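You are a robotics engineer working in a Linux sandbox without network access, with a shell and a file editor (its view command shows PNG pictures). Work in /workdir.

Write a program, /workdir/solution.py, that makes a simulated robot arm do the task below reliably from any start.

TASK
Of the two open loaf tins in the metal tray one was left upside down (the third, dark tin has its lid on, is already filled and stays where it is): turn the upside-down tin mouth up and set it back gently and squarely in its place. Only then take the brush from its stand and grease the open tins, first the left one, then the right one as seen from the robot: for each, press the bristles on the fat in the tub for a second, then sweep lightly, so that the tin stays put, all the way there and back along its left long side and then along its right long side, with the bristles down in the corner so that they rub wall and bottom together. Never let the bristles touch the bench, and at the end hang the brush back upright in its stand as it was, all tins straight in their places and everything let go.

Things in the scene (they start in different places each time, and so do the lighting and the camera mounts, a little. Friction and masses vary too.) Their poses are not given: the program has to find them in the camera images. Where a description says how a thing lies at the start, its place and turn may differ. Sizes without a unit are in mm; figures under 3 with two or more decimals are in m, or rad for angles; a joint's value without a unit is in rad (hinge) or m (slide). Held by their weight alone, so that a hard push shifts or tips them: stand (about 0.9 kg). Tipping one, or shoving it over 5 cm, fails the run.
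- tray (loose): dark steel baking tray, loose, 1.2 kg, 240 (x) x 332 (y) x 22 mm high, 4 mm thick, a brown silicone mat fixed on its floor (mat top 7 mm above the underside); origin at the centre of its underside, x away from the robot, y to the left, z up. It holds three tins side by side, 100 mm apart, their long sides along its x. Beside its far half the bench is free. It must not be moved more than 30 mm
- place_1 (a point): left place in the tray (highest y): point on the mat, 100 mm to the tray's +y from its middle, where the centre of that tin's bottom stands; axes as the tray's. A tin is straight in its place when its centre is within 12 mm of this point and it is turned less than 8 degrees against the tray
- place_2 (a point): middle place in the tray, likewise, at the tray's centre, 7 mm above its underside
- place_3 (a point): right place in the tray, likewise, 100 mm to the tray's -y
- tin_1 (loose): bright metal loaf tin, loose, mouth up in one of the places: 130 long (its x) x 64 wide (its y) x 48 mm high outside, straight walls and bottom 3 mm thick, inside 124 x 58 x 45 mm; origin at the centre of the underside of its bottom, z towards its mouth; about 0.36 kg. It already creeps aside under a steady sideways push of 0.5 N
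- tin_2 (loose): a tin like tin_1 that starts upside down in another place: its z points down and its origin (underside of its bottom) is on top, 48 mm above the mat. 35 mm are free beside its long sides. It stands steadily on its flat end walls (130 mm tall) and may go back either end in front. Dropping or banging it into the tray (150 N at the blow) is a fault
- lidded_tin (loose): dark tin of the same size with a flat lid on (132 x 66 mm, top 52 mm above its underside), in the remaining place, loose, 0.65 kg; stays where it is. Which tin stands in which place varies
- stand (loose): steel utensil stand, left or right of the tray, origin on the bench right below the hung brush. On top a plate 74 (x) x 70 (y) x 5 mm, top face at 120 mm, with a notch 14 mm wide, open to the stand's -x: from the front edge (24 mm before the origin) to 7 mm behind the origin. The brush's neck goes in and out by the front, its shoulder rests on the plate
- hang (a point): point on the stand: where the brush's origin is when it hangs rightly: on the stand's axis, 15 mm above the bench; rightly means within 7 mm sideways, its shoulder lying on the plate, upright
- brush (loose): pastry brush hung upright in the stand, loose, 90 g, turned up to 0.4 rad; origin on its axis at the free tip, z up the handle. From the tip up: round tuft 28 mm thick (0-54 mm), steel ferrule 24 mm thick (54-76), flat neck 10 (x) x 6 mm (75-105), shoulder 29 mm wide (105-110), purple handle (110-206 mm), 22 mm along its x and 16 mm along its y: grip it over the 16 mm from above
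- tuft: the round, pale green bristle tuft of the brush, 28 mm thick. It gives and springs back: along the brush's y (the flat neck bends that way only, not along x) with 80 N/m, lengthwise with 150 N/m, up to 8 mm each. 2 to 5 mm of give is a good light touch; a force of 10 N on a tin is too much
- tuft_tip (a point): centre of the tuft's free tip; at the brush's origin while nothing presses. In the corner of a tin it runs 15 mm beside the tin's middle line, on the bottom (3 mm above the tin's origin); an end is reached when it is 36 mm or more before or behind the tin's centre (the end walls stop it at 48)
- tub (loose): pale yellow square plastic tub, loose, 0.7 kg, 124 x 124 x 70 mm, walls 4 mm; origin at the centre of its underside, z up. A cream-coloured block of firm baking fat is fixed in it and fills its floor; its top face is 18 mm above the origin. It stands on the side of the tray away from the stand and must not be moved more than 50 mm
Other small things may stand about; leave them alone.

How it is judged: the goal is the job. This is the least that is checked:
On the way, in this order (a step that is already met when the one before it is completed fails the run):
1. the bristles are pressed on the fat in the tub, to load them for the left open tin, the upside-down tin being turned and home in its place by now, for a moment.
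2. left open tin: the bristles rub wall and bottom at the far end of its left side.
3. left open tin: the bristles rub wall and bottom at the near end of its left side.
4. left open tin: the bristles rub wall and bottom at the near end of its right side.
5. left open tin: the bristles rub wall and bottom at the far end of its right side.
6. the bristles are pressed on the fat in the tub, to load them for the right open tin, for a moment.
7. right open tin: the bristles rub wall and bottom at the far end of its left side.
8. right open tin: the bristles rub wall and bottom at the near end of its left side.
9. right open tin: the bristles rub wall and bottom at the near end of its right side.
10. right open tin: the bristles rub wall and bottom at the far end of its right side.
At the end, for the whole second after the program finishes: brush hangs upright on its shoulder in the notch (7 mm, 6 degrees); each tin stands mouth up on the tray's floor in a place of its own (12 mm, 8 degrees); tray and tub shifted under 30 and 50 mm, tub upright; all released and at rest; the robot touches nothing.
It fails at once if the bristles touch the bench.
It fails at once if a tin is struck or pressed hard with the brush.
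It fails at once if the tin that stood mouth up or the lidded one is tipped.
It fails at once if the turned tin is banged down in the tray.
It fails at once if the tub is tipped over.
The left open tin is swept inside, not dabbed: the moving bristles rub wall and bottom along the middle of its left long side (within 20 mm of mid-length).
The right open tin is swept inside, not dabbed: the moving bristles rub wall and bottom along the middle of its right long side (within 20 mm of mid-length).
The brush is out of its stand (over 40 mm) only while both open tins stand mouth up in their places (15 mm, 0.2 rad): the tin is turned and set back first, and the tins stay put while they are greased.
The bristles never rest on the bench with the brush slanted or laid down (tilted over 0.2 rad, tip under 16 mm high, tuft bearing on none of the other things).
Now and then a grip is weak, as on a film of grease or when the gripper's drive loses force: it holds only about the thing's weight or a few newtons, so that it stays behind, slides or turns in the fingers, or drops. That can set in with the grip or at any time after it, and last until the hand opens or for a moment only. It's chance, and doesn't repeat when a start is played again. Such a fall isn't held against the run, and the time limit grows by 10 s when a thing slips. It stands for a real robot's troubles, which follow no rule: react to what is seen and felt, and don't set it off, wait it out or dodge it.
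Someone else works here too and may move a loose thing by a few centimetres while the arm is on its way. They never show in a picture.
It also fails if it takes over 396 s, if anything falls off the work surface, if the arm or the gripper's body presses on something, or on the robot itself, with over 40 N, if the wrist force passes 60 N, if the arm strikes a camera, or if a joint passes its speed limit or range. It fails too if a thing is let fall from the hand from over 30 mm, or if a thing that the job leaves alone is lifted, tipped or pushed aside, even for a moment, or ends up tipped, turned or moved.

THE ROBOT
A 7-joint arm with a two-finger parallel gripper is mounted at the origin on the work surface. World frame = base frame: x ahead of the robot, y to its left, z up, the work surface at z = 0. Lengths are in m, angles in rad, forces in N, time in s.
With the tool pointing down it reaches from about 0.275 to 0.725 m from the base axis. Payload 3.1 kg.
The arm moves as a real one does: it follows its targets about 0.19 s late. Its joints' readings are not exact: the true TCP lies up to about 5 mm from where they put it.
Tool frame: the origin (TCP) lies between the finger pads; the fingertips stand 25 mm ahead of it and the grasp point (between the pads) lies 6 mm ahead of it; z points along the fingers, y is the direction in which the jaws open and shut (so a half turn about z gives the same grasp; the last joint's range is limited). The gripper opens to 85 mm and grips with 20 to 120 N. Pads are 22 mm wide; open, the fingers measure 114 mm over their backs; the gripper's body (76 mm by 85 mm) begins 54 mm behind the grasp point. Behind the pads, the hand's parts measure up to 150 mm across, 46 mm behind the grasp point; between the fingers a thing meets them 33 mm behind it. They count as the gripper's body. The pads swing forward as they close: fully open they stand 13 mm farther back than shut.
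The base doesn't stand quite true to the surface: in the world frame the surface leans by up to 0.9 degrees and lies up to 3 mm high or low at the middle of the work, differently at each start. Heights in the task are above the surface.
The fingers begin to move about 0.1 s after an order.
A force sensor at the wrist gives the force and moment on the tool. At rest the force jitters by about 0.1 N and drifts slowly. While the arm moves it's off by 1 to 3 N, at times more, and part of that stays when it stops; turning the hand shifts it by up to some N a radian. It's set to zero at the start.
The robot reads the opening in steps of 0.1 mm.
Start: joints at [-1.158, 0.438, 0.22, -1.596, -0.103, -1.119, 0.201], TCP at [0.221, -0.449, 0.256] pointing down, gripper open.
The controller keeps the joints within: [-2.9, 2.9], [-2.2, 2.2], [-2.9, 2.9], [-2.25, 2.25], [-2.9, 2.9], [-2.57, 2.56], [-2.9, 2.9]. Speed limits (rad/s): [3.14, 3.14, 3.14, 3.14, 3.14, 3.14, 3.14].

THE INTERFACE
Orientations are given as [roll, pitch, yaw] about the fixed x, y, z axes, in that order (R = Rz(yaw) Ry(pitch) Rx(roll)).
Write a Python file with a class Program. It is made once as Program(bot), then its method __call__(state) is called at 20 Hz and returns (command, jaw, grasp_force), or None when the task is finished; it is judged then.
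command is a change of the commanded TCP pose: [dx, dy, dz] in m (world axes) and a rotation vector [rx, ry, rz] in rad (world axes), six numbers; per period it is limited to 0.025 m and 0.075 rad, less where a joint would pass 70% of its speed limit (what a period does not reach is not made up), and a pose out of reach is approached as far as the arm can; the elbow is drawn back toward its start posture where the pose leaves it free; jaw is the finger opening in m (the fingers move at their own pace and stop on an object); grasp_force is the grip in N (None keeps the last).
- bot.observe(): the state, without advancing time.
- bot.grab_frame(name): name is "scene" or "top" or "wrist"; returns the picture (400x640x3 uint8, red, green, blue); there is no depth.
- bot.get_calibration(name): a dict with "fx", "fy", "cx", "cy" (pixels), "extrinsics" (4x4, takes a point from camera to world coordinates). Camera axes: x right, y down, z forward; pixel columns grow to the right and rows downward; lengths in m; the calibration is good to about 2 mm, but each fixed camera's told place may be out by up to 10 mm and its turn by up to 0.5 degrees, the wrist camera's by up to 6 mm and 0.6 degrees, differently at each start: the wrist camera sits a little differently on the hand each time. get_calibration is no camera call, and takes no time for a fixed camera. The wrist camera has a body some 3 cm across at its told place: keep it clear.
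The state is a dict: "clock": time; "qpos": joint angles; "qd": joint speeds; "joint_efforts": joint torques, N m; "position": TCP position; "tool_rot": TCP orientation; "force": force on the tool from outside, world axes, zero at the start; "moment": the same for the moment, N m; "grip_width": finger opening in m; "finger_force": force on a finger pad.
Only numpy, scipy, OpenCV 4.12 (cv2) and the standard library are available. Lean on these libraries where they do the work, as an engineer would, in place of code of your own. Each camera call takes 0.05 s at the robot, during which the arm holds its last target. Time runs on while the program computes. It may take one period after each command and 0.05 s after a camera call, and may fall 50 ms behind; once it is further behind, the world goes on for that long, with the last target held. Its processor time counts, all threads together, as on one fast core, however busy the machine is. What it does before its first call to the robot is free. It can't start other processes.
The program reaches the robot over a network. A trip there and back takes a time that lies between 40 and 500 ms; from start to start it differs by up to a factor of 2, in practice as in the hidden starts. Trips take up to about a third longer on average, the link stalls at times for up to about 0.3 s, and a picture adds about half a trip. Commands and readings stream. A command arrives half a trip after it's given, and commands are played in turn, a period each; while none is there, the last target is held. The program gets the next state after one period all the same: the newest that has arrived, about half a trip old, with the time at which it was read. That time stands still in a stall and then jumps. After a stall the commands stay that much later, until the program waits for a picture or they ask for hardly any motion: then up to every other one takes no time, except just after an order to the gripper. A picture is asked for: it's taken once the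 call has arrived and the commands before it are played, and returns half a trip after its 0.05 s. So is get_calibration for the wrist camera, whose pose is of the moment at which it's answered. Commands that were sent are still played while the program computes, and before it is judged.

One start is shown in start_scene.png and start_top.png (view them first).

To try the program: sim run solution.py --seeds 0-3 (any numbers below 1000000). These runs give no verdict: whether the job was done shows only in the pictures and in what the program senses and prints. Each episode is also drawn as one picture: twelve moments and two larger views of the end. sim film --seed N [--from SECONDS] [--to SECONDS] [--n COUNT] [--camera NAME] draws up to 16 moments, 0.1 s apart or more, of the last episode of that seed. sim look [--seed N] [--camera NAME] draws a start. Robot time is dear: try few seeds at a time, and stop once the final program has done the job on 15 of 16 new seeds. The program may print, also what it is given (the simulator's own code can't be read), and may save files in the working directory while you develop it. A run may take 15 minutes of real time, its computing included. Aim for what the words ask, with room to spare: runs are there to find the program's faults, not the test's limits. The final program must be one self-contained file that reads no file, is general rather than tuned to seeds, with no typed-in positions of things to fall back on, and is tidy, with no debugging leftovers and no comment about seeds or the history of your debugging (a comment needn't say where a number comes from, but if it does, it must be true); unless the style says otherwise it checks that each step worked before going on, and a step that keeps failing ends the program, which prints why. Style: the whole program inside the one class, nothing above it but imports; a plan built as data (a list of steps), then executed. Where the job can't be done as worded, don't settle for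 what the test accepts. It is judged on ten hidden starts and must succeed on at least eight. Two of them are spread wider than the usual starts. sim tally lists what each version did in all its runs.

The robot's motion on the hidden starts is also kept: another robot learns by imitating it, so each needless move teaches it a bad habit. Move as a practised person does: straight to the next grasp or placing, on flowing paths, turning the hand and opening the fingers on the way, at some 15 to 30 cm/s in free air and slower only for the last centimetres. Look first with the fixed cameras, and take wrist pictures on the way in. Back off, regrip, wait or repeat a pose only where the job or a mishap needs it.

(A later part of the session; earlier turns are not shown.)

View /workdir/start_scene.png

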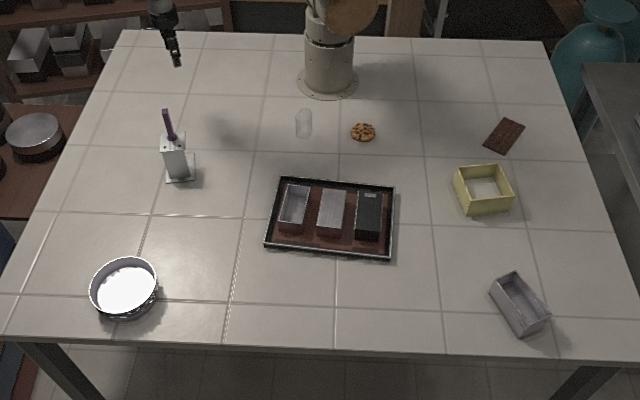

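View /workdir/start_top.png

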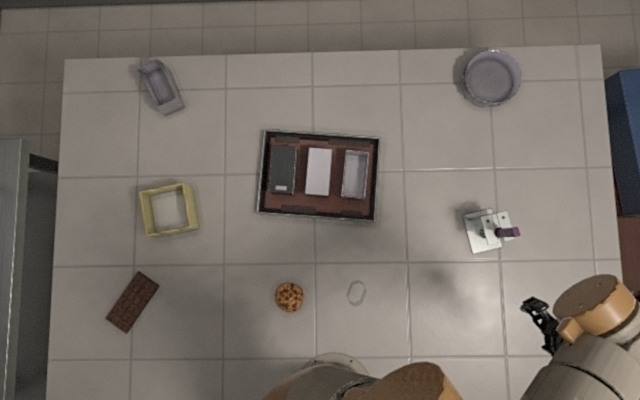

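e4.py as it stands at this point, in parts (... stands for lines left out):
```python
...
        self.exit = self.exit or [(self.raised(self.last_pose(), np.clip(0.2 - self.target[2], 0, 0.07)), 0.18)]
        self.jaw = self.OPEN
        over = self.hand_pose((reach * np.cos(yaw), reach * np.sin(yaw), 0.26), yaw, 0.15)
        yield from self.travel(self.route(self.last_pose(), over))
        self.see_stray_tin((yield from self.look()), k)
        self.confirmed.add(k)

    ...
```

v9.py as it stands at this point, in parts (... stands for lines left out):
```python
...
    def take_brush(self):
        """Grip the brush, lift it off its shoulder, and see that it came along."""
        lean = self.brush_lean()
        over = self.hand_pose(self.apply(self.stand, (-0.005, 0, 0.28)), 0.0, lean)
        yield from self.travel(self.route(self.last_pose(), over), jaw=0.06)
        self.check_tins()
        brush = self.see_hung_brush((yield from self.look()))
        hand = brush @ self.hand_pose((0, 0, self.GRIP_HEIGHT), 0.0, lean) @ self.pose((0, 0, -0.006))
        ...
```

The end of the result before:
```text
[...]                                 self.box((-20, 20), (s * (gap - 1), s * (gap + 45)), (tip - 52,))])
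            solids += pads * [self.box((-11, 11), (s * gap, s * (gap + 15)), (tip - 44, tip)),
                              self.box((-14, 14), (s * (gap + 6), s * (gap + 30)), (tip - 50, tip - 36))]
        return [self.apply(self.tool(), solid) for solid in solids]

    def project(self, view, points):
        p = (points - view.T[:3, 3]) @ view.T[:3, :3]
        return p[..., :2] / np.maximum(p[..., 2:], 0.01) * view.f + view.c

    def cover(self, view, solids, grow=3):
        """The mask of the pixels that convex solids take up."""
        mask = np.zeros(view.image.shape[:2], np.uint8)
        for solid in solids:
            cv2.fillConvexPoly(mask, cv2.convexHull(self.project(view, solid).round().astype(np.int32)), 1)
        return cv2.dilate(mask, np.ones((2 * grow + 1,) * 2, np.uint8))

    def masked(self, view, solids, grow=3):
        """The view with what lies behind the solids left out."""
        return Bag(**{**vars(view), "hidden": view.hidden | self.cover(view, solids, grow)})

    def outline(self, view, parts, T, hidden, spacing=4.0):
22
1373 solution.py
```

```bash
cd /workdir && cat > e9.py <<'E'
from ed import Ed
import re
e=Ed()
e.s=re.sub(r'^ *self\.note\(.*\n','',e.s,flags=re.M)
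e.fn('note','''
    def say(self, text):
        print(f"{self.state['clock']:5.1f} s  {text}")
''')
e.rep('''print(f"{self.state['clock']:.1f} s, {name}: {setback}")''','self.say(f"setback in {name}: {setback}")')
e.rep('print(f"Stopped: {name} keeps failing.")','self.say(f"stopped: {name} keeps failing")')
e.rep('print("Done.")','self.say("done")')
e.rep('''    A tin's frame lies at the middle of its box, with z towards the mouth.
''','''    A tin's frame lies at the middle of its box, with z towards the mouth; tins are numbered by their places.
    Steps are generators that yield one command per period. Things are located by fitting the outlines of their
    known shapes to the pictures: roughly with the top camera, then exactly with the wrist camera on the way in.
''')
e.rep('''    REGRIP = [''','''    # What to do before a step is tried again when the held thing has slipped in it.
    REGRIP = [''')
e.rep("the joint axes, ranges and resting posture.","the joint axes and ranges, and how fast\n    # the controller draws each joint back towards the start posture.")
e.rep('''    FIRM, SLACK, EMPTY = range(3)

    # Speeds of the TCP.
    FAST, NEAR, SWEEP = 0.27, 0.10, 0.045
    TOUCH = 0.002

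    TIN = np.array([0.065, 0.032, 0.024])
    MAT = 0.007
    PLACES = (0.1, 0.0, -0.1)
    CARRY_HEIGHT = 0.18
    GRIP_HEIGHT = 0.181
    OPEN, FORCE = 0.085, 65.0
    SIDE_GIVE, TIP_GIVE = 0.0032, 0.0042
''','''    # The gripper: its widest opening, the gripping force, and the states of a grip.
    OPEN, FORCE = 0.085, 65.0
    FIRM, SLACK, EMPTY = range(3)

    # Speeds of the TCP, and how far it may travel on between a touch and the news of it.
    FAST, NEAR, SWEEP = 0.27, 0.10, 0.045
    TOUCH = 0.002

    # A tin's half sizes, the top of the mat, and the places across the tray.
    TIN = np.array([0.065, 0.032, 0.024])
    MAT = 0.007
    PLACES = (0.1, 0.0, -0.1)
    CARRY_HEIGHT = 0.18
    # Where the brush is gripped, and how far its tuft is to give against wall and bottom.
    GRIP_HEIGHT = 0.181
    SIDE_GIVE, TIP_GIVE = 0.0032, 0.0042
''')
e.rep('''        self.held, self.rested, self.exit = None, False, []
        self.moving, self.confirmed, self.in_doubt = None, set(), []
''','''        self.held = None  # "tin", "brush" or None
        self.rested = False  # the arm has stood still for a picture since it last moved
        self.exit = []  # waypoints out of the last place of work, flown as the start of the next path
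        self.moving = None  # the tin being handled
        self.confirmed = set()  # tins that the wrist camera has checked since they were last moved
        self.in_doubt = []  # steps to repeat if the brush turns out to have slipped
        self.cube = self.box(*[(-1000, 1000)] * 3)
''')
e.rep('''        self.stand = self.spot_stand(top)
        self.first_tray = self.tray
''','''        self.stand, self.first_tray = self.spot_stand(top), self.tray
''')
e.rep("if np.linalg.norm(expected[:3, 3] - self.tins[k][:3, 3]) > 0.025:","if self.distance(expected, self.tins[k]) > 0.025:")
e.rep("np.linalg.norm((tin - self.place(k))[:3, 3]) < 0.015","self.distance(tin, self.place(k)) < 0.015")
e.rep("if np.linalg.norm(goal[:3, 3] - self.place(k)[:3, 3]) < 0.01:","if self.distance(goal, self.place(k)) < 0.01:")
e.rep("np.linalg.norm((self.stand - expected)[:2, 3]) < 0.033","self.distance(self.stand, expected) < 0.033")
e.rep("np.abs((at(-0.041, wall, depth) - corner)[:3, 3]).max() < 0.007","self.distance(at(-0.041, wall, depth), corner) < 0.008")
e.rep('''        top = self.pose(tin[:3, 3] + (0, 0, np.abs(tin[2, :3]) @ self.TIN), self.heading(tin) + np.pi * (tin[0, 0] < 0))
''','''        outward = self.heading(tin) + np.pi * (tin[0, 0] < 0)
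        top = self.pose(tin[:3, 3] + (0, 0, np.abs(tin[2, :3]) @ self.TIN), outward)
''')
e.rep('''        tray, _ = self.search(top, self.tray_rim, self.tray, (0.06, 0.06), 0.2, 0.04, 0.004)
        tray, _ = self.fit(top, self.tray_rim, self.raised(tray, -tray[2, 3]), self.spread(0.02, 0.001, 0.001, 0.1), (3, 2, 2))
        for k in self.tins.keys() - self.confirmed:
            home = tray @ np.linalg.inv(self.tray) @ self.place(k)
            tin, quality = self.spot_tin(top, home, 0.03)
''','''        tray = self.spot_tray(top, self.first_tray, (0.08, 0.08), 0.3)
        for k in sorted(self.tins.keys() - self.confirmed):
            home = tray @ np.linalg.inv(self.tray) @ self.place(k)
            tin, quality = self.spot_tin(top, home, 0.03)
            self.say(f"tin {k + 1} is {1000 * self.distance(tin, home):.1f} mm and "
                     f"{np.degrees(self.angle(tin, home)):.1f} degrees off its place")
''')
e.rep('''        tray, score = self.search(top, self.tray_rim, self.pose((0.56, 0, 0)), (0.24, 0.3), 0.6, 0.04, 0.004)
        self.require(score > 0.35, "the tray is not in sight")
        self.tray, _ = self.fit(top, self.tray_rim, tray, self.spread(0.02, 0.001, 0.001, 0.1), (3, 2, 2))
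''','''        self.tray = self.spot_tray(top, self.AHEAD, (0.28, 0.35), 0.6, least_score=0.35)
''')
e.rep("self.search(top, self.tub_rim, self.pose((0.5, 0, 0)), (0.35, 0.62), 0.78, 0.13, 0.005)","self.search(top, self.tub_rim, self.AHEAD, (0.35, 0.62), 0.78, 0.13, 0.005)")
e.rep('''    DOWN = np.diag([1.0, -1.0, -1.0, 1.0])
''','''    DOWN = np.diag([1.0, -1.0, -1.0, 1.0])
    # The middle of the bench area within reach, about which the top camera searches.
    AHEAD = np.array([(1, 0, 0, 0.5), (0, 1, 0, 0), (0, 0, 1, 0), (0, 0, 0, 1)])
''')
e.rep("plane, cell = self.pose((0.5, 0, 0.04)), 0.004","plane, cell = self.raised(self.AHEAD, 0.04), 0.004")
e.fn('spot_tin','''
    def spot_tray(self, top, around, span, most_turn, least_score=0.0):
        tray, score = self.search(top, self.tray_rim, around, span, most_turn, 0.04, 0.004)
        self.require(score > least_score, "the tray is not in sight")
        return self.fit(top, self.tray_rim, tray, self.spread(0.02, 0.001, 0.001, 0.1), (3, 2, 2))[0]

    def spot_tin(self, top, place, span):
        tin, _ = self.search(top, self.tin_top, place, (span, span), 0.24, 0.06, 0.002)
        return self.fit(top, self.tin_top, tin, self.spread(0.01, 0.0001, 0.001, 0.1), (3, 2, 2))
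''')
e.rep('''            if np.mean(forces[5:]) > 0.2:
''','''            self.say(f"the bristles press on the fat with {np.mean(forces):.1f} N")
            if np.mean(forces) > 0.2:
''')
e.rep('''            if self.resting_force() - free > 4:
                depth += 0.003
''','''            press = self.resting_force() - free
            _, aside, up = 1000 * (np.linalg.inv(self.in_tin(k, 0, 0, 0)) @ view.tool @ self.brush)[:3, 3]
            self.say(f"{which} tin: the tuft gives {abs(aside) - 15:.1f} mm at the wall and {-up:.1f} mm at the "
                     f"bottom, with {press:.1f} N")
            if press > 4:
                depth += 0.003
''')
e.rep('''            way = [(at(x, 0.014), 0.2), (at(max(x, -0.03), 0.012), self.NEAR), (at(0, 0.010), 0.06)] * int(x < -0.004)
            yield from self.travel(way + [(at(0, 0.0015, self.brush_turn), 0.025)])
''','''            slide_in = [(at(x, 0.014), 0.2), (at(max(x, -0.03), 0.012), self.NEAR), (at(0, 0.010), 0.06)]
            yield from self.travel((slide_in if x < -0.004 else []) + [(at(0, 0.0015, self.brush_turn), 0.025)])
''')
e.rep('''                height = self.stand[2, 3]
''','''                # The stand's height is best known from the grip, where the camera was nearest.
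                height = self.stand[2, 3]
''')
e.fn('check_brush','''
    def check_brush(self):
        """Withdraw the hand and see that the brush hangs in the notch."""
        if self.exit:
            yield from self.travel([(self.raised(self.last_pose(), 0.025), 0.18)])
        brush = self.see_hung_brush((yield from self.look()))
        off = self.distance(brush, self.on_stand(0, 0))
        self.say(f"the brush hangs {1000 * off:.1f} mm off its place")
        self.require(off < 0.0055, "the brush hangs off its place", [("take_brush",), ("hang_brush",)])
''')
e.rep("self.over_stand(lean)))","over))")
e.rep('''        yield from self.travel(self.route(self.last_pose(), over))
        self.check_tins()''','''        over = self.hand_pose(self.apply(self.stand, (-0.005, 0, 0.28)), 0.0, lean)
        yield from self.travel(self.route(self.last_pose(), over))
        self.check_tins()''')
e.fn('over_stand','')
e.fn('obstacles','''
    def neighbours(self, k):
        """The other tins and the tub, as (pose, half sizes) of boxes."""
        return ([(self.place(self.lidded), (0.066, 0.033, 0.028)), (self.raised(self.tub, 0.035), (0.064, 0.064, 0.038))]
                + [(tin, self.TIN) for j, tin in self.tins.items() if j != k])

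    def rim_boxes(self):
        return ([(self.tray @ self.pose((x, 0, 0.011)), (0.002, 0.166, 0.011)) for x in (0.118, -0.118)]
                + [(self.tray @ self.pose((0, y, 0.011)), (0.12, 0.002, 0.011)) for y in (0.164, -0.164)])

    def obstacles(self, k):
        return self.neighbours(k) + self.rim_boxes() + self.stand_boxes()
''')
e.rep('''        return ([(self.place(self.lidded), (0.066, 0.033, 0.028)), (self.raised(self.tub, 0.035), (0.064, 0.064, 0.038))]
                + [(tin, self.TIN) for j, tin in self.tins.items() if j != k])
''','''        return [(self.place(self.lidded), (0.066, 0.033, 0.028)), (self.raised(self.tub, 0.035), (0.064, 0.064, 0.038)),
                *((tin, self.TIN) for j, tin in self.tins.items() if j != k)]
''')
e.fn('resting','')
e.fn('strain','''
    def strain(self, hands, boxes, leeway=0.0):
        """How awkward hand poses are: infinite where out of reach or in collision."""
        radial = np.arctan2(hands[..., 1, 3], hands[..., 0, 3])
        twist = np.abs((self.hand_yaw(hands) - radial + np.pi) % (2 * np.pi) - np.pi)
        higher = hands.copy()
        higher[..., 2, 3] = np.maximum(higher[..., 2, 3], self.CARRY_HEIGHT)
        stretches = np.array([self.stretch(hands), self.stretch(higher)])
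        slack = np.minimum(stretches.min(0) - self.NEAREST, self.FARTHEST - stretches.max(0)) + leeway
        fine = (slack > 0) & (twist < 2.2) & (hands[..., 2, 2] < -0.22) & (np.abs(hands[..., 2, 1]) < 0.6)
        balls = hands[fine][:, None, :3, 3] + self.HAND[:, :3] @ hands[fine][:, :3, :3].transpose(0, 2, 1)
        room = np.minimum(self.clearance(balls, boxes), balls[..., 2] - self.tray[2, 3]) - self.HAND[:, 3]
        awkward = (np.exp(-slack[fine] / 0.015) + np.exp(-room[:, 6:].min(1) / 0.02)
                   + np.maximum(twist[fine] - 1.6, 0) + 2 * np.maximum(0.7 + hands[fine][:, 2, 2], 0))
        cost = np.full(hands.shape[:-2], np.inf)
        cost[fine] = np.where(room.min(1) > 0, awkward, np.inf)
        return cost
''')
e.rep('''        grips = []
        for roll, end, slant, flip in itertools.product(range(4), (0, np.pi), np.radians([15, 21, 27, 33, 39, 45]), (0, np.pi)):
''','''        grips, slants = [], np.radians(range(15, 46, 6))
        for roll, end, slant, flip in itertools.product(range(4), (0, np.pi), slants, (0, np.pi)):
''')
e.fn('options','''
    def options(self, k, boxes, held):
        """Ways to bring tin k home, the easiest first: lists of one or two (grip, goal) moves.

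        held is the grip after a slip, or None. A tin that has slipped is put down with the least tipping,
        even if that brings it no nearer home.
        """
        tin, every, slipped = self.tins[k], self.tin_grips(), held is not None
        first = held[None] if slipped else every
        take = np.zeros(1) if slipped else self.strain(tin @ first, boxes)
        first, take = first[np.isfinite(take)], take[np.isfinite(take)]
        take = take + 0.5 * self.effort(self.last_pose(), tin @ first)

        def cost(goals):
            ends, tipping = goals[:, None] @ first, 20 * slipped * (goals[:, None, 2, :3] @ tin[2, :3] < 0.5)
            return take + tipping + self.strain(ends, boxes, 0.02 * slipped) + self.effort(tin @ first, ends)

        homes = np.array([self.place(k) @ self.pose(yaw=yaw) for yaw in (0, np.pi)])
        laid = homes @ self.pose(roll=np.pi) if slipped and tin[2, 2] < 0 else homes
        direct = [[(first[g], laid[h])] for h, g in self.cheapest(cost(laid))]
        hanging = slipped and abs(tin[2, 0]) > 0.7
        if not hanging:
            yield from direct
        lay = self.strain(homes[:, None] @ every, boxes)
        h, second = np.nonzero(np.isfinite(lay))
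        stands = self.standing_poses(k, boxes)
        put, retake = stands[:, None] @ first, stands[:, None] @ every[second]
        there = cost(stands)
        back = lay[h, second] + self.strain(retake, boxes) + self.effort(retake, homes[h] @ every[second])
        total = there[:, :, None] + back[:, None] + self.effort(put[:, :, None], retake[:, None])
        yield from ([(first[g], stands[s]), (every[second[j]], homes[h[j]])] for s, g, j in self.cheapest(total))
        if hanging:
            yield from direct
        if slipped:
            yield from ([(first[g], stands[s])] for s, g in self.cheapest(there))
''')
e.rep('''                way = leaving + self.route(leaving[-1][0] if leaving else self.matrix(at), self.look_pose(tin, hand)) + [(hand, 0.05)] + way
''','''                start = leaving[-1][0] if leaving else self.matrix(at)
                way = leaving + self.route(start, self.look_pose(tin, hand)) + [(hand, 0.05)] + way
''')
e.rep('''            margin = min(margin, room.min(), 0.1 * (self.RANGES - np.abs(joints)).min(), 0.03 * (-joints[:, 3].max() - 0.25))
''','''            elbow_bend = -joints[:, 3].max()
            margin = min(margin, room.min(), 0.1 * (self.RANGES - np.abs(joints)).min(), 0.03 * (elbow_bend - 0.25))
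''')
e.rep('''        remedy = [("nudge_tin", k), ("find_tin", k)] if held is None else [("lower_tin", k), ("find_tin", k)]
''','''        remedy = [("nudge_tin" if held is None else "lower_tin", k), ("find_tin", k)]
''')
e.rep('''                balls.append(np.r_[np.c_[forearm, [0.075] * 6], np.c_[point[:3] + self.HAND[6:, :3] @ R.T, self.HAND[6:, 3]]])
''','''                body = point[:3] + self.HAND[6:, :3] @ R.T
                balls.append(np.r_[np.c_[forearm, [0.075] * 6], np.c_[body, self.HAND[6:, 3]]])
''')
e.rep('''            if passed > 0 and speed < 0.012 and (count > 15 or np.linalg.norm(self.state["position"] - self.target[:3]) < 0.003):
''','''            arrived = count > 15 or np.linalg.norm(self.state["position"] - self.target[:3]) < 0.003
            if passed > 0 and speed < 0.012 and arrived:
''')
e.rep('''            before = self.state["grip_width"]
            yield np.zeros(6)
            if self.state["finger_force"] > 0.9 * self.FORCE and before - self.state["grip_width"] < 0.0001:
''','''            before = self.state
            yield np.zeros(6)
            if before["finger_force"] > 0.85 * self.FORCE and self.state["clock"] > before["clock"]:
''')
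e.fn('see_held_tin','''
    def see_held_tin(self, view, k):
        """Update how the tin sits in the hand; returns the angle by which it has turned, infinite if unknown.

        The search widens, in pivoting about the pads and sliding between them, until the outline fits.
        """
        if self.grip_state() == self.EMPTY:
            return np.inf
        pads, best = self.pose((0, 0, 0.006)), (None, 0.62)
        from_pads = np.linalg.inv(pads) @ self.tin_in_hand
        for pivot, slide, count in ((0, 0, 6), (0.35, 0.014, 9), (1.5, 0.014, 18)):
            poses = [view.tool @ pads @ self.pose(pitch=pitch) @ from_pads @ self.pose((x, 0, z))
                     for pitch in self.fan(pivot, 0.1) for x in self.fan(0.016, 0.016) for z in self.fan(slide, 0.014)]
            guesses = self.scan(view, self.tin_edges, poses, (0.008, 0.001, 0.008), 0.001 + 0.0005 * pivot, count)
            spread = np.array([0.003, 0.001, 0.003, 0.004, 0.05 if pivot else 0.008, 0.004])
            fit = self.best_fit(view, self.tin_edges, guesses, spread, (5, 4, 3, 2), view.tool[:3, :3])
            if fit[1] > best[1] + 0.05:
                best = fit
            if best[1] > 0.73:
                break
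        if best[0] is None:
            return np.inf
        turn = self.angle(view.tool @ self.tin_in_hand, best[0])
        self.tins[k], self.tin_in_hand = best[0], np.linalg.inv(view.tool) @ best[0]
        return turn
''')
e.fn('see_stray_tin','''
    def see_stray_tin(self, view, k, spot):
        """Find a tin near a spot, however it has come to rest; returns whether it is there."""
        if np.linalg.norm((spot - self.tray[:3, 3])[:2]) < 0.25:
            self.see_tray(view)
        known = [self.apply(T, self.cube * half) for T, half in self.neighbours(k) + self.stand_boxes()]
        view, eye, found, guesses = self.masked(view, known), view.T[:3, 3], [], []
        for rest in (self.pose(), self.pose(roll=np.pi / 2), self.pose(pitch=np.pi / 2)):
            half = np.abs(rest[:3, :3]) @ self.TIN
            for lift in (0.004, 0.025):
                plane = self.pose((*spot[:2], self.tray[2, 3] + lift + 2 * half[2]))
                found += [(score, face, rest, half) for score, face in self.rectangles(view, plane, half[:2])]
        for _, face, rest, half in sorted(found, key=lambda item: -item[0])[:10]:
            rectangle = [(self.cube[::2] * half * (1, 1, 0), self.GREY, 0)]
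            face, _ = self.fit(view, rectangle, face, self.spread(0.01, 0.01, 0.1, 0.1), (5, 3))
            for inset in (0.008, 0.001, -0.005):
                tin = self.resting(k, face, half, eye, inset) @ self.raised(rest, -half[2])
                guesses += self.scan(view, self.tin_faces, [tin], (0.006, 0.006, 0.002), 0.002, 1)
        tin, quality = self.best_fit(view, self.tin_faces, guesses, self.spread(0.005, 0.003, 0.004, 0.05),
                                     (4, 3, 2, 2))
        if quality < 0.62 + min(0.16, 1.5 * np.linalg.norm((tin[:3, 3] - spot)[:2])):
            return False
        # A face seen only edge-on cannot be told for mouth or bottom; then the tin is taken not to have flipped.
        sight = eye - tin[:3, 3]
        facing = tin @ self.pose(roll=np.pi * (tin[:3, 2] @ sight < 0))
        if facing[:3, 2] @ sight > self.TIN[2] + 0.25 * np.linalg.norm(sight):
            mouth = self.hollowness(view, facing) > 0.035
        else:
            mouth = facing[:3, 2] @ self.tins[k][:3, 2] > 0
        self.tins[k] = facing if mouth else facing @ self.pose(roll=np.pi)
        return True

    def resting(self, k, face, half, eye, inset):
        """Where the top face of tin k, seen from eye, lies once its footprint less inset bears on what is below."""
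        ray, yaw = face[:3, 3] - eye, self.heading(face)
        xs, ys = (np.linspace(inset - size, size - inset, round(size / 0.0017)) for size in half[:2])
        grid = self.box(1000 * xs, 1000 * ys, (0,))
        for _ in range(2):
            under = self.apply(face, grid - (0, 0, 2 * half[2]))
            ground = np.full(len(grid), self.tray[2, 3])
            for T, size in self.neighbours(k) + self.rim_boxes() + [(self.tray, (0.116, 0.162, self.MAT))]:
                inside = (np.abs((under - T[:3, 3]) @ T[:3, :2]) <= size[:2]).all(1)
                ground[inside] = np.maximum(ground[inside], T[2, 3] + size[2])
            *slopes, height = linprog((0, 0, 1), -(grid + (0, 0, 1)), -ground, bounds=(None, None)).x
            along, across = np.arcsin(np.clip(slopes, -0.6, 0.6))
            face = self.pose((0, 0, 0), yaw, -along, across)
            face[:3, 3] = eye + ray * (height + 2 * half[2] * face[2, 2] - eye[2]) / ray[2]
        return face
''')
e.rep('''        score = cv2.GaussianBlur(change, (0, 0), 0.03 / cell) / (1 + np.hypot(x - self.tins[k][0, 3], y - self.tins[k][1, 3]))
        return np.array([x.flat[score.argmax()], y.flat[score.argmax()], 0])
''','''        away = np.hypot(x - self.tins[k][0, 3], y - self.tins[k][1, 3])
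        best = np.argmax(cv2.GaussianBlur(change, (0, 0), 0.03 / cell) / (1 + away))
        return np.array([x.flat[best], y.flat[best], 0])
''')
e.rep('''        brush, _ = self.search(view, top, self.pose(self.stand[:3, 3] + (0, 0, 0.015)), (0.07, 0.07), 1.4, 0.2, 0.0015)
        stand, _ = self.search(view, self.screws, self.pose(brush[:3, 3] - (0, 0, 0.015)), (0.015, 0.015), 0.9, 0.06, 0.001)
        self.fit_stand(view, stand)
''','''        brush, _ = self.search(view, top, self.pose(self.on_stand(0, 0)[:3, 3]), (0.07, 0.07), 1.4, 0.2, 0.0015)
        below = self.pose(brush[:3, 3] - (0, 0, 0.015))
        self.fit_stand(view, self.search(view, self.screws, below, (0.015, 0.015), 0.9, 0.06, 0.001)[0])
''')
e.rep('''        handle, collar, ferrule, tuft = (part - pivot[:3, 3] for part in (self.handle, self.collar, self.ferrule, self.tuft))
''','''        solids = (self.handle, self.collar, self.ferrule, self.tuft)
        handle, collar, ferrule, tuft = (solid - pivot[:3, 3] for solid in solids)
''')
e.rep('''        Only a free tuft is looked at. How far out the brush sits comes out a few millimetres wrong, but always alike.
''','''        Only a free tuft is looked at. The camera's errors put the brush a few millimetres too far out or in,
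        but always alike: the result serves to see changes, and to aim sideways.
''')
e.rep('''            tins = [self.apply(guess @ self.pose((0, y, self.MAT + self.TIN[2])), self.lidded_body) for y in self.PLACES]
''','''            tins = [self.apply(self.place(k, guess), self.lidded_body) for k in range(3)]
''')
e.fn('place','''
    def place(self, k, tray=None):
        return (self.tray if tray is None else tray) @ self.pose((0, self.PLACES[k], self.MAT + self.TIN[2]))
''')
e.rep("home = tray @ np.linalg.inv(self.tray) @ self.place(k)","home = self.place(k, tray)")
e.rep('''        home = self.first_tray @ self.pose((0, self.PLACES[k], self.MAT + self.TIN[2]))
''','')
e.rep("        first[self.cover(top, [self.apply(home, self.tin_body)], 2) > 0] = np.median(mat, axis=(0, 1))\n","        vacated = self.cover(top, [self.apply(self.place(k, self.first_tray), self.tin_body)], 2)\n        first[vacated > 0] = np.median(mat, axis=(0, 1))\n")
e.rep('''        return self.tin_faces(view, tin) + self.tin_mouth * int(mouth_in_view)''','''        return self.tin_faces(view, tin) + (self.tin_mouth if mouth_in_view else [])''')
e.rep('''        return max(fits, key=lambda fit: (fit[1] - 0.5) * (10 + len(self.outline(view, parts, fit[0], view.hidden))) ** 0.5)
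''','''        counts = [len(self.outline(view, parts, T, view.hidden)) for T, _ in fits]
        return fits[np.argmax([(quality - 0.5) * np.sqrt(10 + count) for (_, quality), count in zip(fits, counts)])]
''')
e.s=e.s.replace("def outline(self, view, parts, T, hidden, spacing=4.0):","def outline(self, view, parts, T):").replace("visible, (h, w) = [], hidden.shape","visible, (h, w) = [], view.hidden.shape").replace("length / spacing","length / 4").replace(", view.hidden)",")")
e.rep("            mask = hidden | self.cover(view, [self.apply(T, solid) for solid in solids], 1) if solids else hidden\n            seen[seen] = mask[v[seen], u[seen]] == 0\n","            behind = self.masked(view, [self.apply(T, solid) for solid in solids], 1) if solids else view\n            seen[seen] = behind.hidden[v[seen], u[seen]] == 0\n")
e.rep("at = (px[:, None] + offsets[None, :, None] * normal)","at = px[:, None] + offsets[None, :, None] * normal")
e.rep('''    def raised(self, T, height):
        return self.pose((0, 0, height)) @ T

''','')
e.after('spread','''
    def raised(self, T, height):
        return self.pose((0, 0, height)) @ T
''')
e.rep('''    def spread(across, height, tilt, turn):
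''','''    def spread(across, height, tilt, turn):
        """How far a fit may be expected to move a pose along and about the world's axes."""
''')
e.rep('''        self.tins[k] = self.tool() @ self.tin_in_hand
''','''        self.tins[k] = self.tool() @ self.tin_in_hand
''')
e.save()
E
python3 e9.py && python3 -c "import solution" && awk 'length>120{print FNR": "$0}' solution.py; python3 -m pyflakes solution.py 2>&1 | head; grep -n "note\b\|seed\|debug" solution.py; sed -n '/def outline/,$p' solution.py
```

```text
    def outline(self, view, parts, T):
        """Visible points on the outlines of convex parts: object point, image normal, colour, polarity.

        A part is (corners, colour, polarity, solids in front of it...); polarity 0 takes any edge.
        """
        visible, (h, w) = [], view.hidden.shape
        for corners, colour, polarity, *solids in parts(view, T) if callable(parts) else parts:
            px = self.project(view, self.apply(T, corners))
            ring = cv2.convexHull(px.astype(np.float32), returnPoints=False).ravel()
            rows = []
            for a, b in zip(ring, np.roll(ring, -1)):
                along = px[b] - px[a]
                length = np.hypot(*along)
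                count = int(np.clip(length / 4, 1, 60))
                t = (np.arange(count)[:, None] + 0.5) / count
                normal = np.array([along[1], -along[0]]) / max(length, 1e-6)
                rows.append(np.hstack([corners[a] + t * (corners[b] - corners[a]),
                                       np.tile([*normal, *colour, polarity], (count, 1))]))
            rows = np.vstack(rows)
            u, v = self.project(view, self.apply(T, rows[:, :3])).round().astype(int).T
            seen = (u > 3) & (u < w - 4) & (v > 3) & (v < h - 4)
            behind = self.masked(view, [self.apply(T, solid) for solid in solids], 1) if solids else view
            seen[seen] = behind.hidden[v[seen], u[seen]] == 0
            visible.append(rows[seen])
        return np.vstack(visible + [np.zeros((0, 9))])

    def contrast(self, view, px, rows, offsets):
        """Edge strength at each outline point, for each offset along its normal."""
        normal = rows[:, None, 3:5]
        tangent = normal[..., ::-1] * (1, -1)
        at = px[:, None] + offsets[None, :, None] * normal
        slope = 0
        for shift in (-1.3, 0.0, 1.3):
            grid = (at + shift * tangent).astype(np.float32)
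            gx, gy = (cv2.remap(g, grid, None, cv2.INTER_CUBIC) for g in view.gradient)
            slope = slope - (gx * normal[..., :1] + gy * normal[..., 1:]) / 3
        signed = np.einsum("nkc,nc->nk", slope, rows[:, 5:8]) * rows[:, 8:]
        return np.where(rows[:, 8:] == 0, np.sqrt((slope ** 2).mean(2)), signed)

    def fit(self, view, parts, start, spread, reach=(6, 4, 2.5, 2), axes=np.eye(3)):
        """Pull a pose onto the image edges; returns it with the share of its outline that found an edge.

        spread is the prior deviation along and about the axes, reach the pixels searched in each round.
        """
        def moved(x):
            T = np.eye(4)
            T[:3, :3] = cv2.Rodrigues(axes @ x[3:])[0] @ start[:3, :3]
            T[:3, 3] = start[:3, 3] + axes @ x[:3]
            return T

        x, prior = np.zeros(6), np.diag(1 / np.square(spread))
        for radius in reach:
            rows = self.outline(view, parts, moved(x))
            if len(rows) < 8:
                return start, 0.0
            px = self.project(view, self.apply(moved(x), rows[:, :3]))
            offsets = np.arange(-radius, radius + 0.1, 0.5)
            edge = self.contrast(view, px, rows, offsets)
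            peaks = (edge[:, 1:-1] >= edge[:, :-2]) & (edge[:, 1:-1] >= edge[:, 2:])
            best = np.argmax(peaks * edge[:, 1:-1] * np.exp(-0.7 * (offsets[1:-1] / radius) ** 2), 1)
            i = np.arange(len(rows))
            lo, mid, hi = edge[i, best], edge[i, best + 1], edge[i, best + 2]
            gap = offsets[best + 1] + 0.25 * np.clip((hi - lo) / np.maximum(2 * mid - lo - hi, 1e-6), -1, 1)
            weight = peaks[i, best] * np.clip((mid - 0.012) / 0.04, 0, 1)
            J = np.stack([((self.project(view, self.apply(moved(x + 1e-5 * e), rows[:, :3])) - px)
                           * rows[:, 3:5]).sum(1) / 1e-5 for e in np.eye(6)], 1)
            step = np.zeros(6)
            for scale in (radius / 2, radius / 3, radius / 4, radius / 5):
                w = weight / (1 + ((gap - J @ step) / scale) ** 2)
                step = np.linalg.solve(J.T * w @ J + prior, J.T * w @ gap - prior @ x)
            x = x + step
        return moved(x), float(np.mean((weight > 0.2) & (np.abs(gap - J @ step) < 1.0)))

    def best_fit(self, view, parts, guesses, spread, reach=(4, 3, 2), axes=np.eye(3)):
        """Of the fits from several guesses, the one that explains the most edge."""
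        fits = [self.fit(view, parts, guess, spread, reach, axes) for guess in guesses]
        counts = [len(self.outline(view, parts, T)) for T, _ in fits]
        return fits[np.argmax([(quality - 0.5) * np.sqrt(10 + count) for (_, quality), count in zip(fits, counts)])]

    def scan(self, view, parts, poses, span, step, count=4):
        """Try every shift of each pose within span along its own axes; returns the most promising."""
        steps = [np.arange(-round(s / step), round(s / step) + 1) for s in span]
        shifts = step * np.stack(np.meshgrid(*steps), -1).reshape(-1, 3)
        found = [(-np.inf, poses[0])]
        for T in poses:
            rows = self.outline(view, parts, T)
            if len(rows) < 12:
                continue
            px = self.project(view, self.apply(T, rows[:, :3]))
            slopes = np.array([((self.project(view, self.apply(T, rows[:, :3] + 1e-4 * axis)) - px)
                                * rows[:, 3:5]).sum(1) / 1e-4 for axis in np.eye(3)])
            moves = np.rint(shifts @ slopes).astype(int)
            offsets = np.arange(moves.min(), moves.max() + 1.0)
            edge = np.tanh(np.maximum(self.contrast(view, px, rows, offsets), 0) / 0.05)
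            edge = cv2.GaussianBlur(edge, (0, 1), 0.3 * step * np.abs(slopes).max(0).mean())
            score = edge[np.arange(len(rows)), moves - moves.min()].mean(1)
            score = (score - 0.2 - 0.01 * (shifts ** 2).sum(1) / max(span) ** 2) * len(rows) ** 0.5
            for _ in range(count):
                best = shifts[score.argmax()]
                found.append((score.max(), T @ self.pose(best)))
                score[np.linalg.norm(shifts - best, axis=1) < 2.5 * step] = -np.inf
        return [T for _, T in sorted(found, key=lambda item: -item[0])[:count]]

    def flatten(self, view, T, half, cell, image=None):
        """The picture redrawn on the x-y plane of T: rows along x, columns along y."""
        n = np.round(np.asarray(half) / cell).astype(int)
        to_camera = np.linalg.inv(view.T) @ T
        K = np.array([[view.f[0], 0, view.c[0]], [0, view.f[1], view.c[1]], [0, 0, 1]])
        H = K @ to_camera[:3, [1, 0, 3]] @ np.array([[cell, 0, -n[1] * cell], [0, cell, -n[0] * cell], [0, 0, 1]])
        return cv2.warpPerspective(view.image if image is None else image, H, tuple(2 * n[::-1] + 1),
                                   flags=cv2.INTER_LINEAR | cv2.WARP_INVERSE_MAP, borderMode=cv2.BORDER_REPLICATE)

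    def search(self, view, parts, T, span, most_turn, turn_step, cell):
        """Best place and turn of level, flat parts within span of T, by matching their edges."""
        height = parts[0][0][0, 2]
        size = np.abs(np.vstack([p[0] for p in parts])[:, :2]).max(0) + 3 * cell
        n = np.round(size / cell).astype(int)
        colour = np.array(parts[0][1], np.float32)
        stencil = np.zeros((2, 2 * n[0] + 1, 2 * n[1] + 1), np.float32)
        for corners, _, polarity in parts:
            fine = np.zeros(np.array(stencil.shape[1:]) * 4, np.uint8)
            hull = cv2.convexHull(((corners[:, 1::-1] / cell + n[::-1]) * 4 + 1.5).round().astype(np.int32))
            shape = cv2.resize(cv2.fillConvexPoly(fine, hull, 255), stencil.shape[:0:-1], interpolation=cv2.INTER_AREA)
            stencil += np.array(np.gradient(shape.astype(np.float32) / 255)) * polarity
        blur = 0.5 * cell * view.f[0] / np.linalg.norm(view.T[:3, 3] - self.apply(T, (0, 0, height)))
        plane = cv2.GaussianBlur(view.image @ colour, (0, 0), blur)
        free = 1 - view.hidden.astype(np.float32)
        best = (-np.inf, T)
        for turn in self.fan(most_turn, turn_step):
            frame = T @ self.pose((0, 0, height), turn)
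            half = (n + np.round(np.asarray(span) / cell)) * cell
            slope = np.array(np.gradient(self.flatten(view, frame, half, cell, plane)))
            slope = np.tanh(slope / 0.12) * self.flatten(view, frame, half, cell, free)
            score = sum(cv2.matchTemplate(s, t, cv2.TM_CCORR) for s, t in zip(slope, stencil)) / np.abs(stencil).sum()
            score = cv2.GaussianBlur(score, (0, 0), 0.7)
            at = np.array(np.unravel_index(score.argmax(), score.shape))
            if score.max() > best[0]:
                best = (score.max(), frame @ self.pose((*((at - np.array(score.shape) // 2) * cell), -height)))
        return best[1], best[0]

    def rectangles(self, view, plane, half, cell=0.002):
        """The likeliest rectangles of a size on a level plane, whatever their colour: (score, pose)."""
        a, b = np.round(half / cell).astype(int)
        found, hidden = [], view.hidden.astype(np.float32)
        for turn in np.arange(0, np.pi, np.pi / 36):
            frame = plane @ self.pose(yaw=turn)
            slopes = np.gradient(self.flatten(view, frame, (0.22, 0.22), cell), axis=(0, 1))
            blind = self.flatten(view, frame, (0.22, 0.22), cell, hidden) > 0
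            along_x, along_y = (np.sqrt((slope ** 2).mean(2)) for slope in slopes)
            ends, sides = (np.where(blind, 0.15, np.tanh(np.maximum(p - 0.7 * q, 0) / 0.05))
                           for p, q in ((along_x, along_y), (along_y, along_x)))
            ends = cv2.blur(cv2.dilate(ends, np.ones((3, 1))), (2 * b, 1))
            sides = cv2.blur(cv2.dilate(sides, np.ones((1, 3))), (1, 2 * a))
            score = np.roll(ends, a, 0) * np.roll(ends, -a, 0) * np.roll(sides, b, 1) * np.roll(sides, -b, 1)
            score = cv2.GaussianBlur(score, (0, 0), 1) * (cv2.blur(blind * 1.0, (2 * b, 2 * a)) < 0.5)
            at = np.array(np.unravel_index(score.argmax(), score.shape))
            found.append((score.max(), frame @ self.pose((*((at - np.array(score.shape) // 2) * cell), 0))))
        return [now for now, *beside in zip(found, found[1:] + found[:1], found[-1:] + found[:-1])
                if now[0] >= max(score for score, _ in beside)]

    # ---------------------------------------------------------------- geometry

    @staticmethod
    def spread(across, height, tilt, turn):
        """How far a fit may be expected to move a pose along and about the world's axes."""
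        return np.array([across, across, height, tilt, tilt, turn])

    def raised(self, T, height):
        return self.pose((0, 0, height)) @ T

    @staticmethod
    def distance(a, b):
        return np.linalg.norm(a[:3, 3] - b[:3, 3])

    @staticmethod
    def fan(most, step):
        """Values a step apart from -most to most, zero first."""
        return step * np.array(sorted(range(-round(most / step), round(most / step) + 1), key=abs))

    @staticmethod
    def angle(a, b):
        return Rotation.from_matrix(a[:3, :3].T @ b[:3, :3]).magnitude()

    @staticmethod
    def pose(xyz=(0, 0, 0), yaw=0.0, pitch=0.0, roll=0.0):
        T = np.eye(4)
        T[:3, :3] = Rotation.from_euler("xyz", [roll, pitch, yaw]).as_matrix()
        T[:3, 3] = xyz
        return T

    @staticmethod
    def apply(T, points):
        return np.asarray(points) @ T[:3, :3].T + T[:3, 3]

    @staticmethod
    def heading(T):
        return np.arctan2(T[1, 0], T[0, 0])

    @staticmethod
    def box(xs, ys, zs):
        return np.array(list(itertools.product(xs, ys, zs)), float) / 1000

    @staticmethod
    def drum(radius, zs, x=0.0, y=0.0):
        angles = np.linspace(0, 2 * np.pi, 20, endpoint=False)
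        return np.array([(x + radius * np.cos(a), y + radius * np.sin(a), z) for z in zs for a in angles]) / 1000
```

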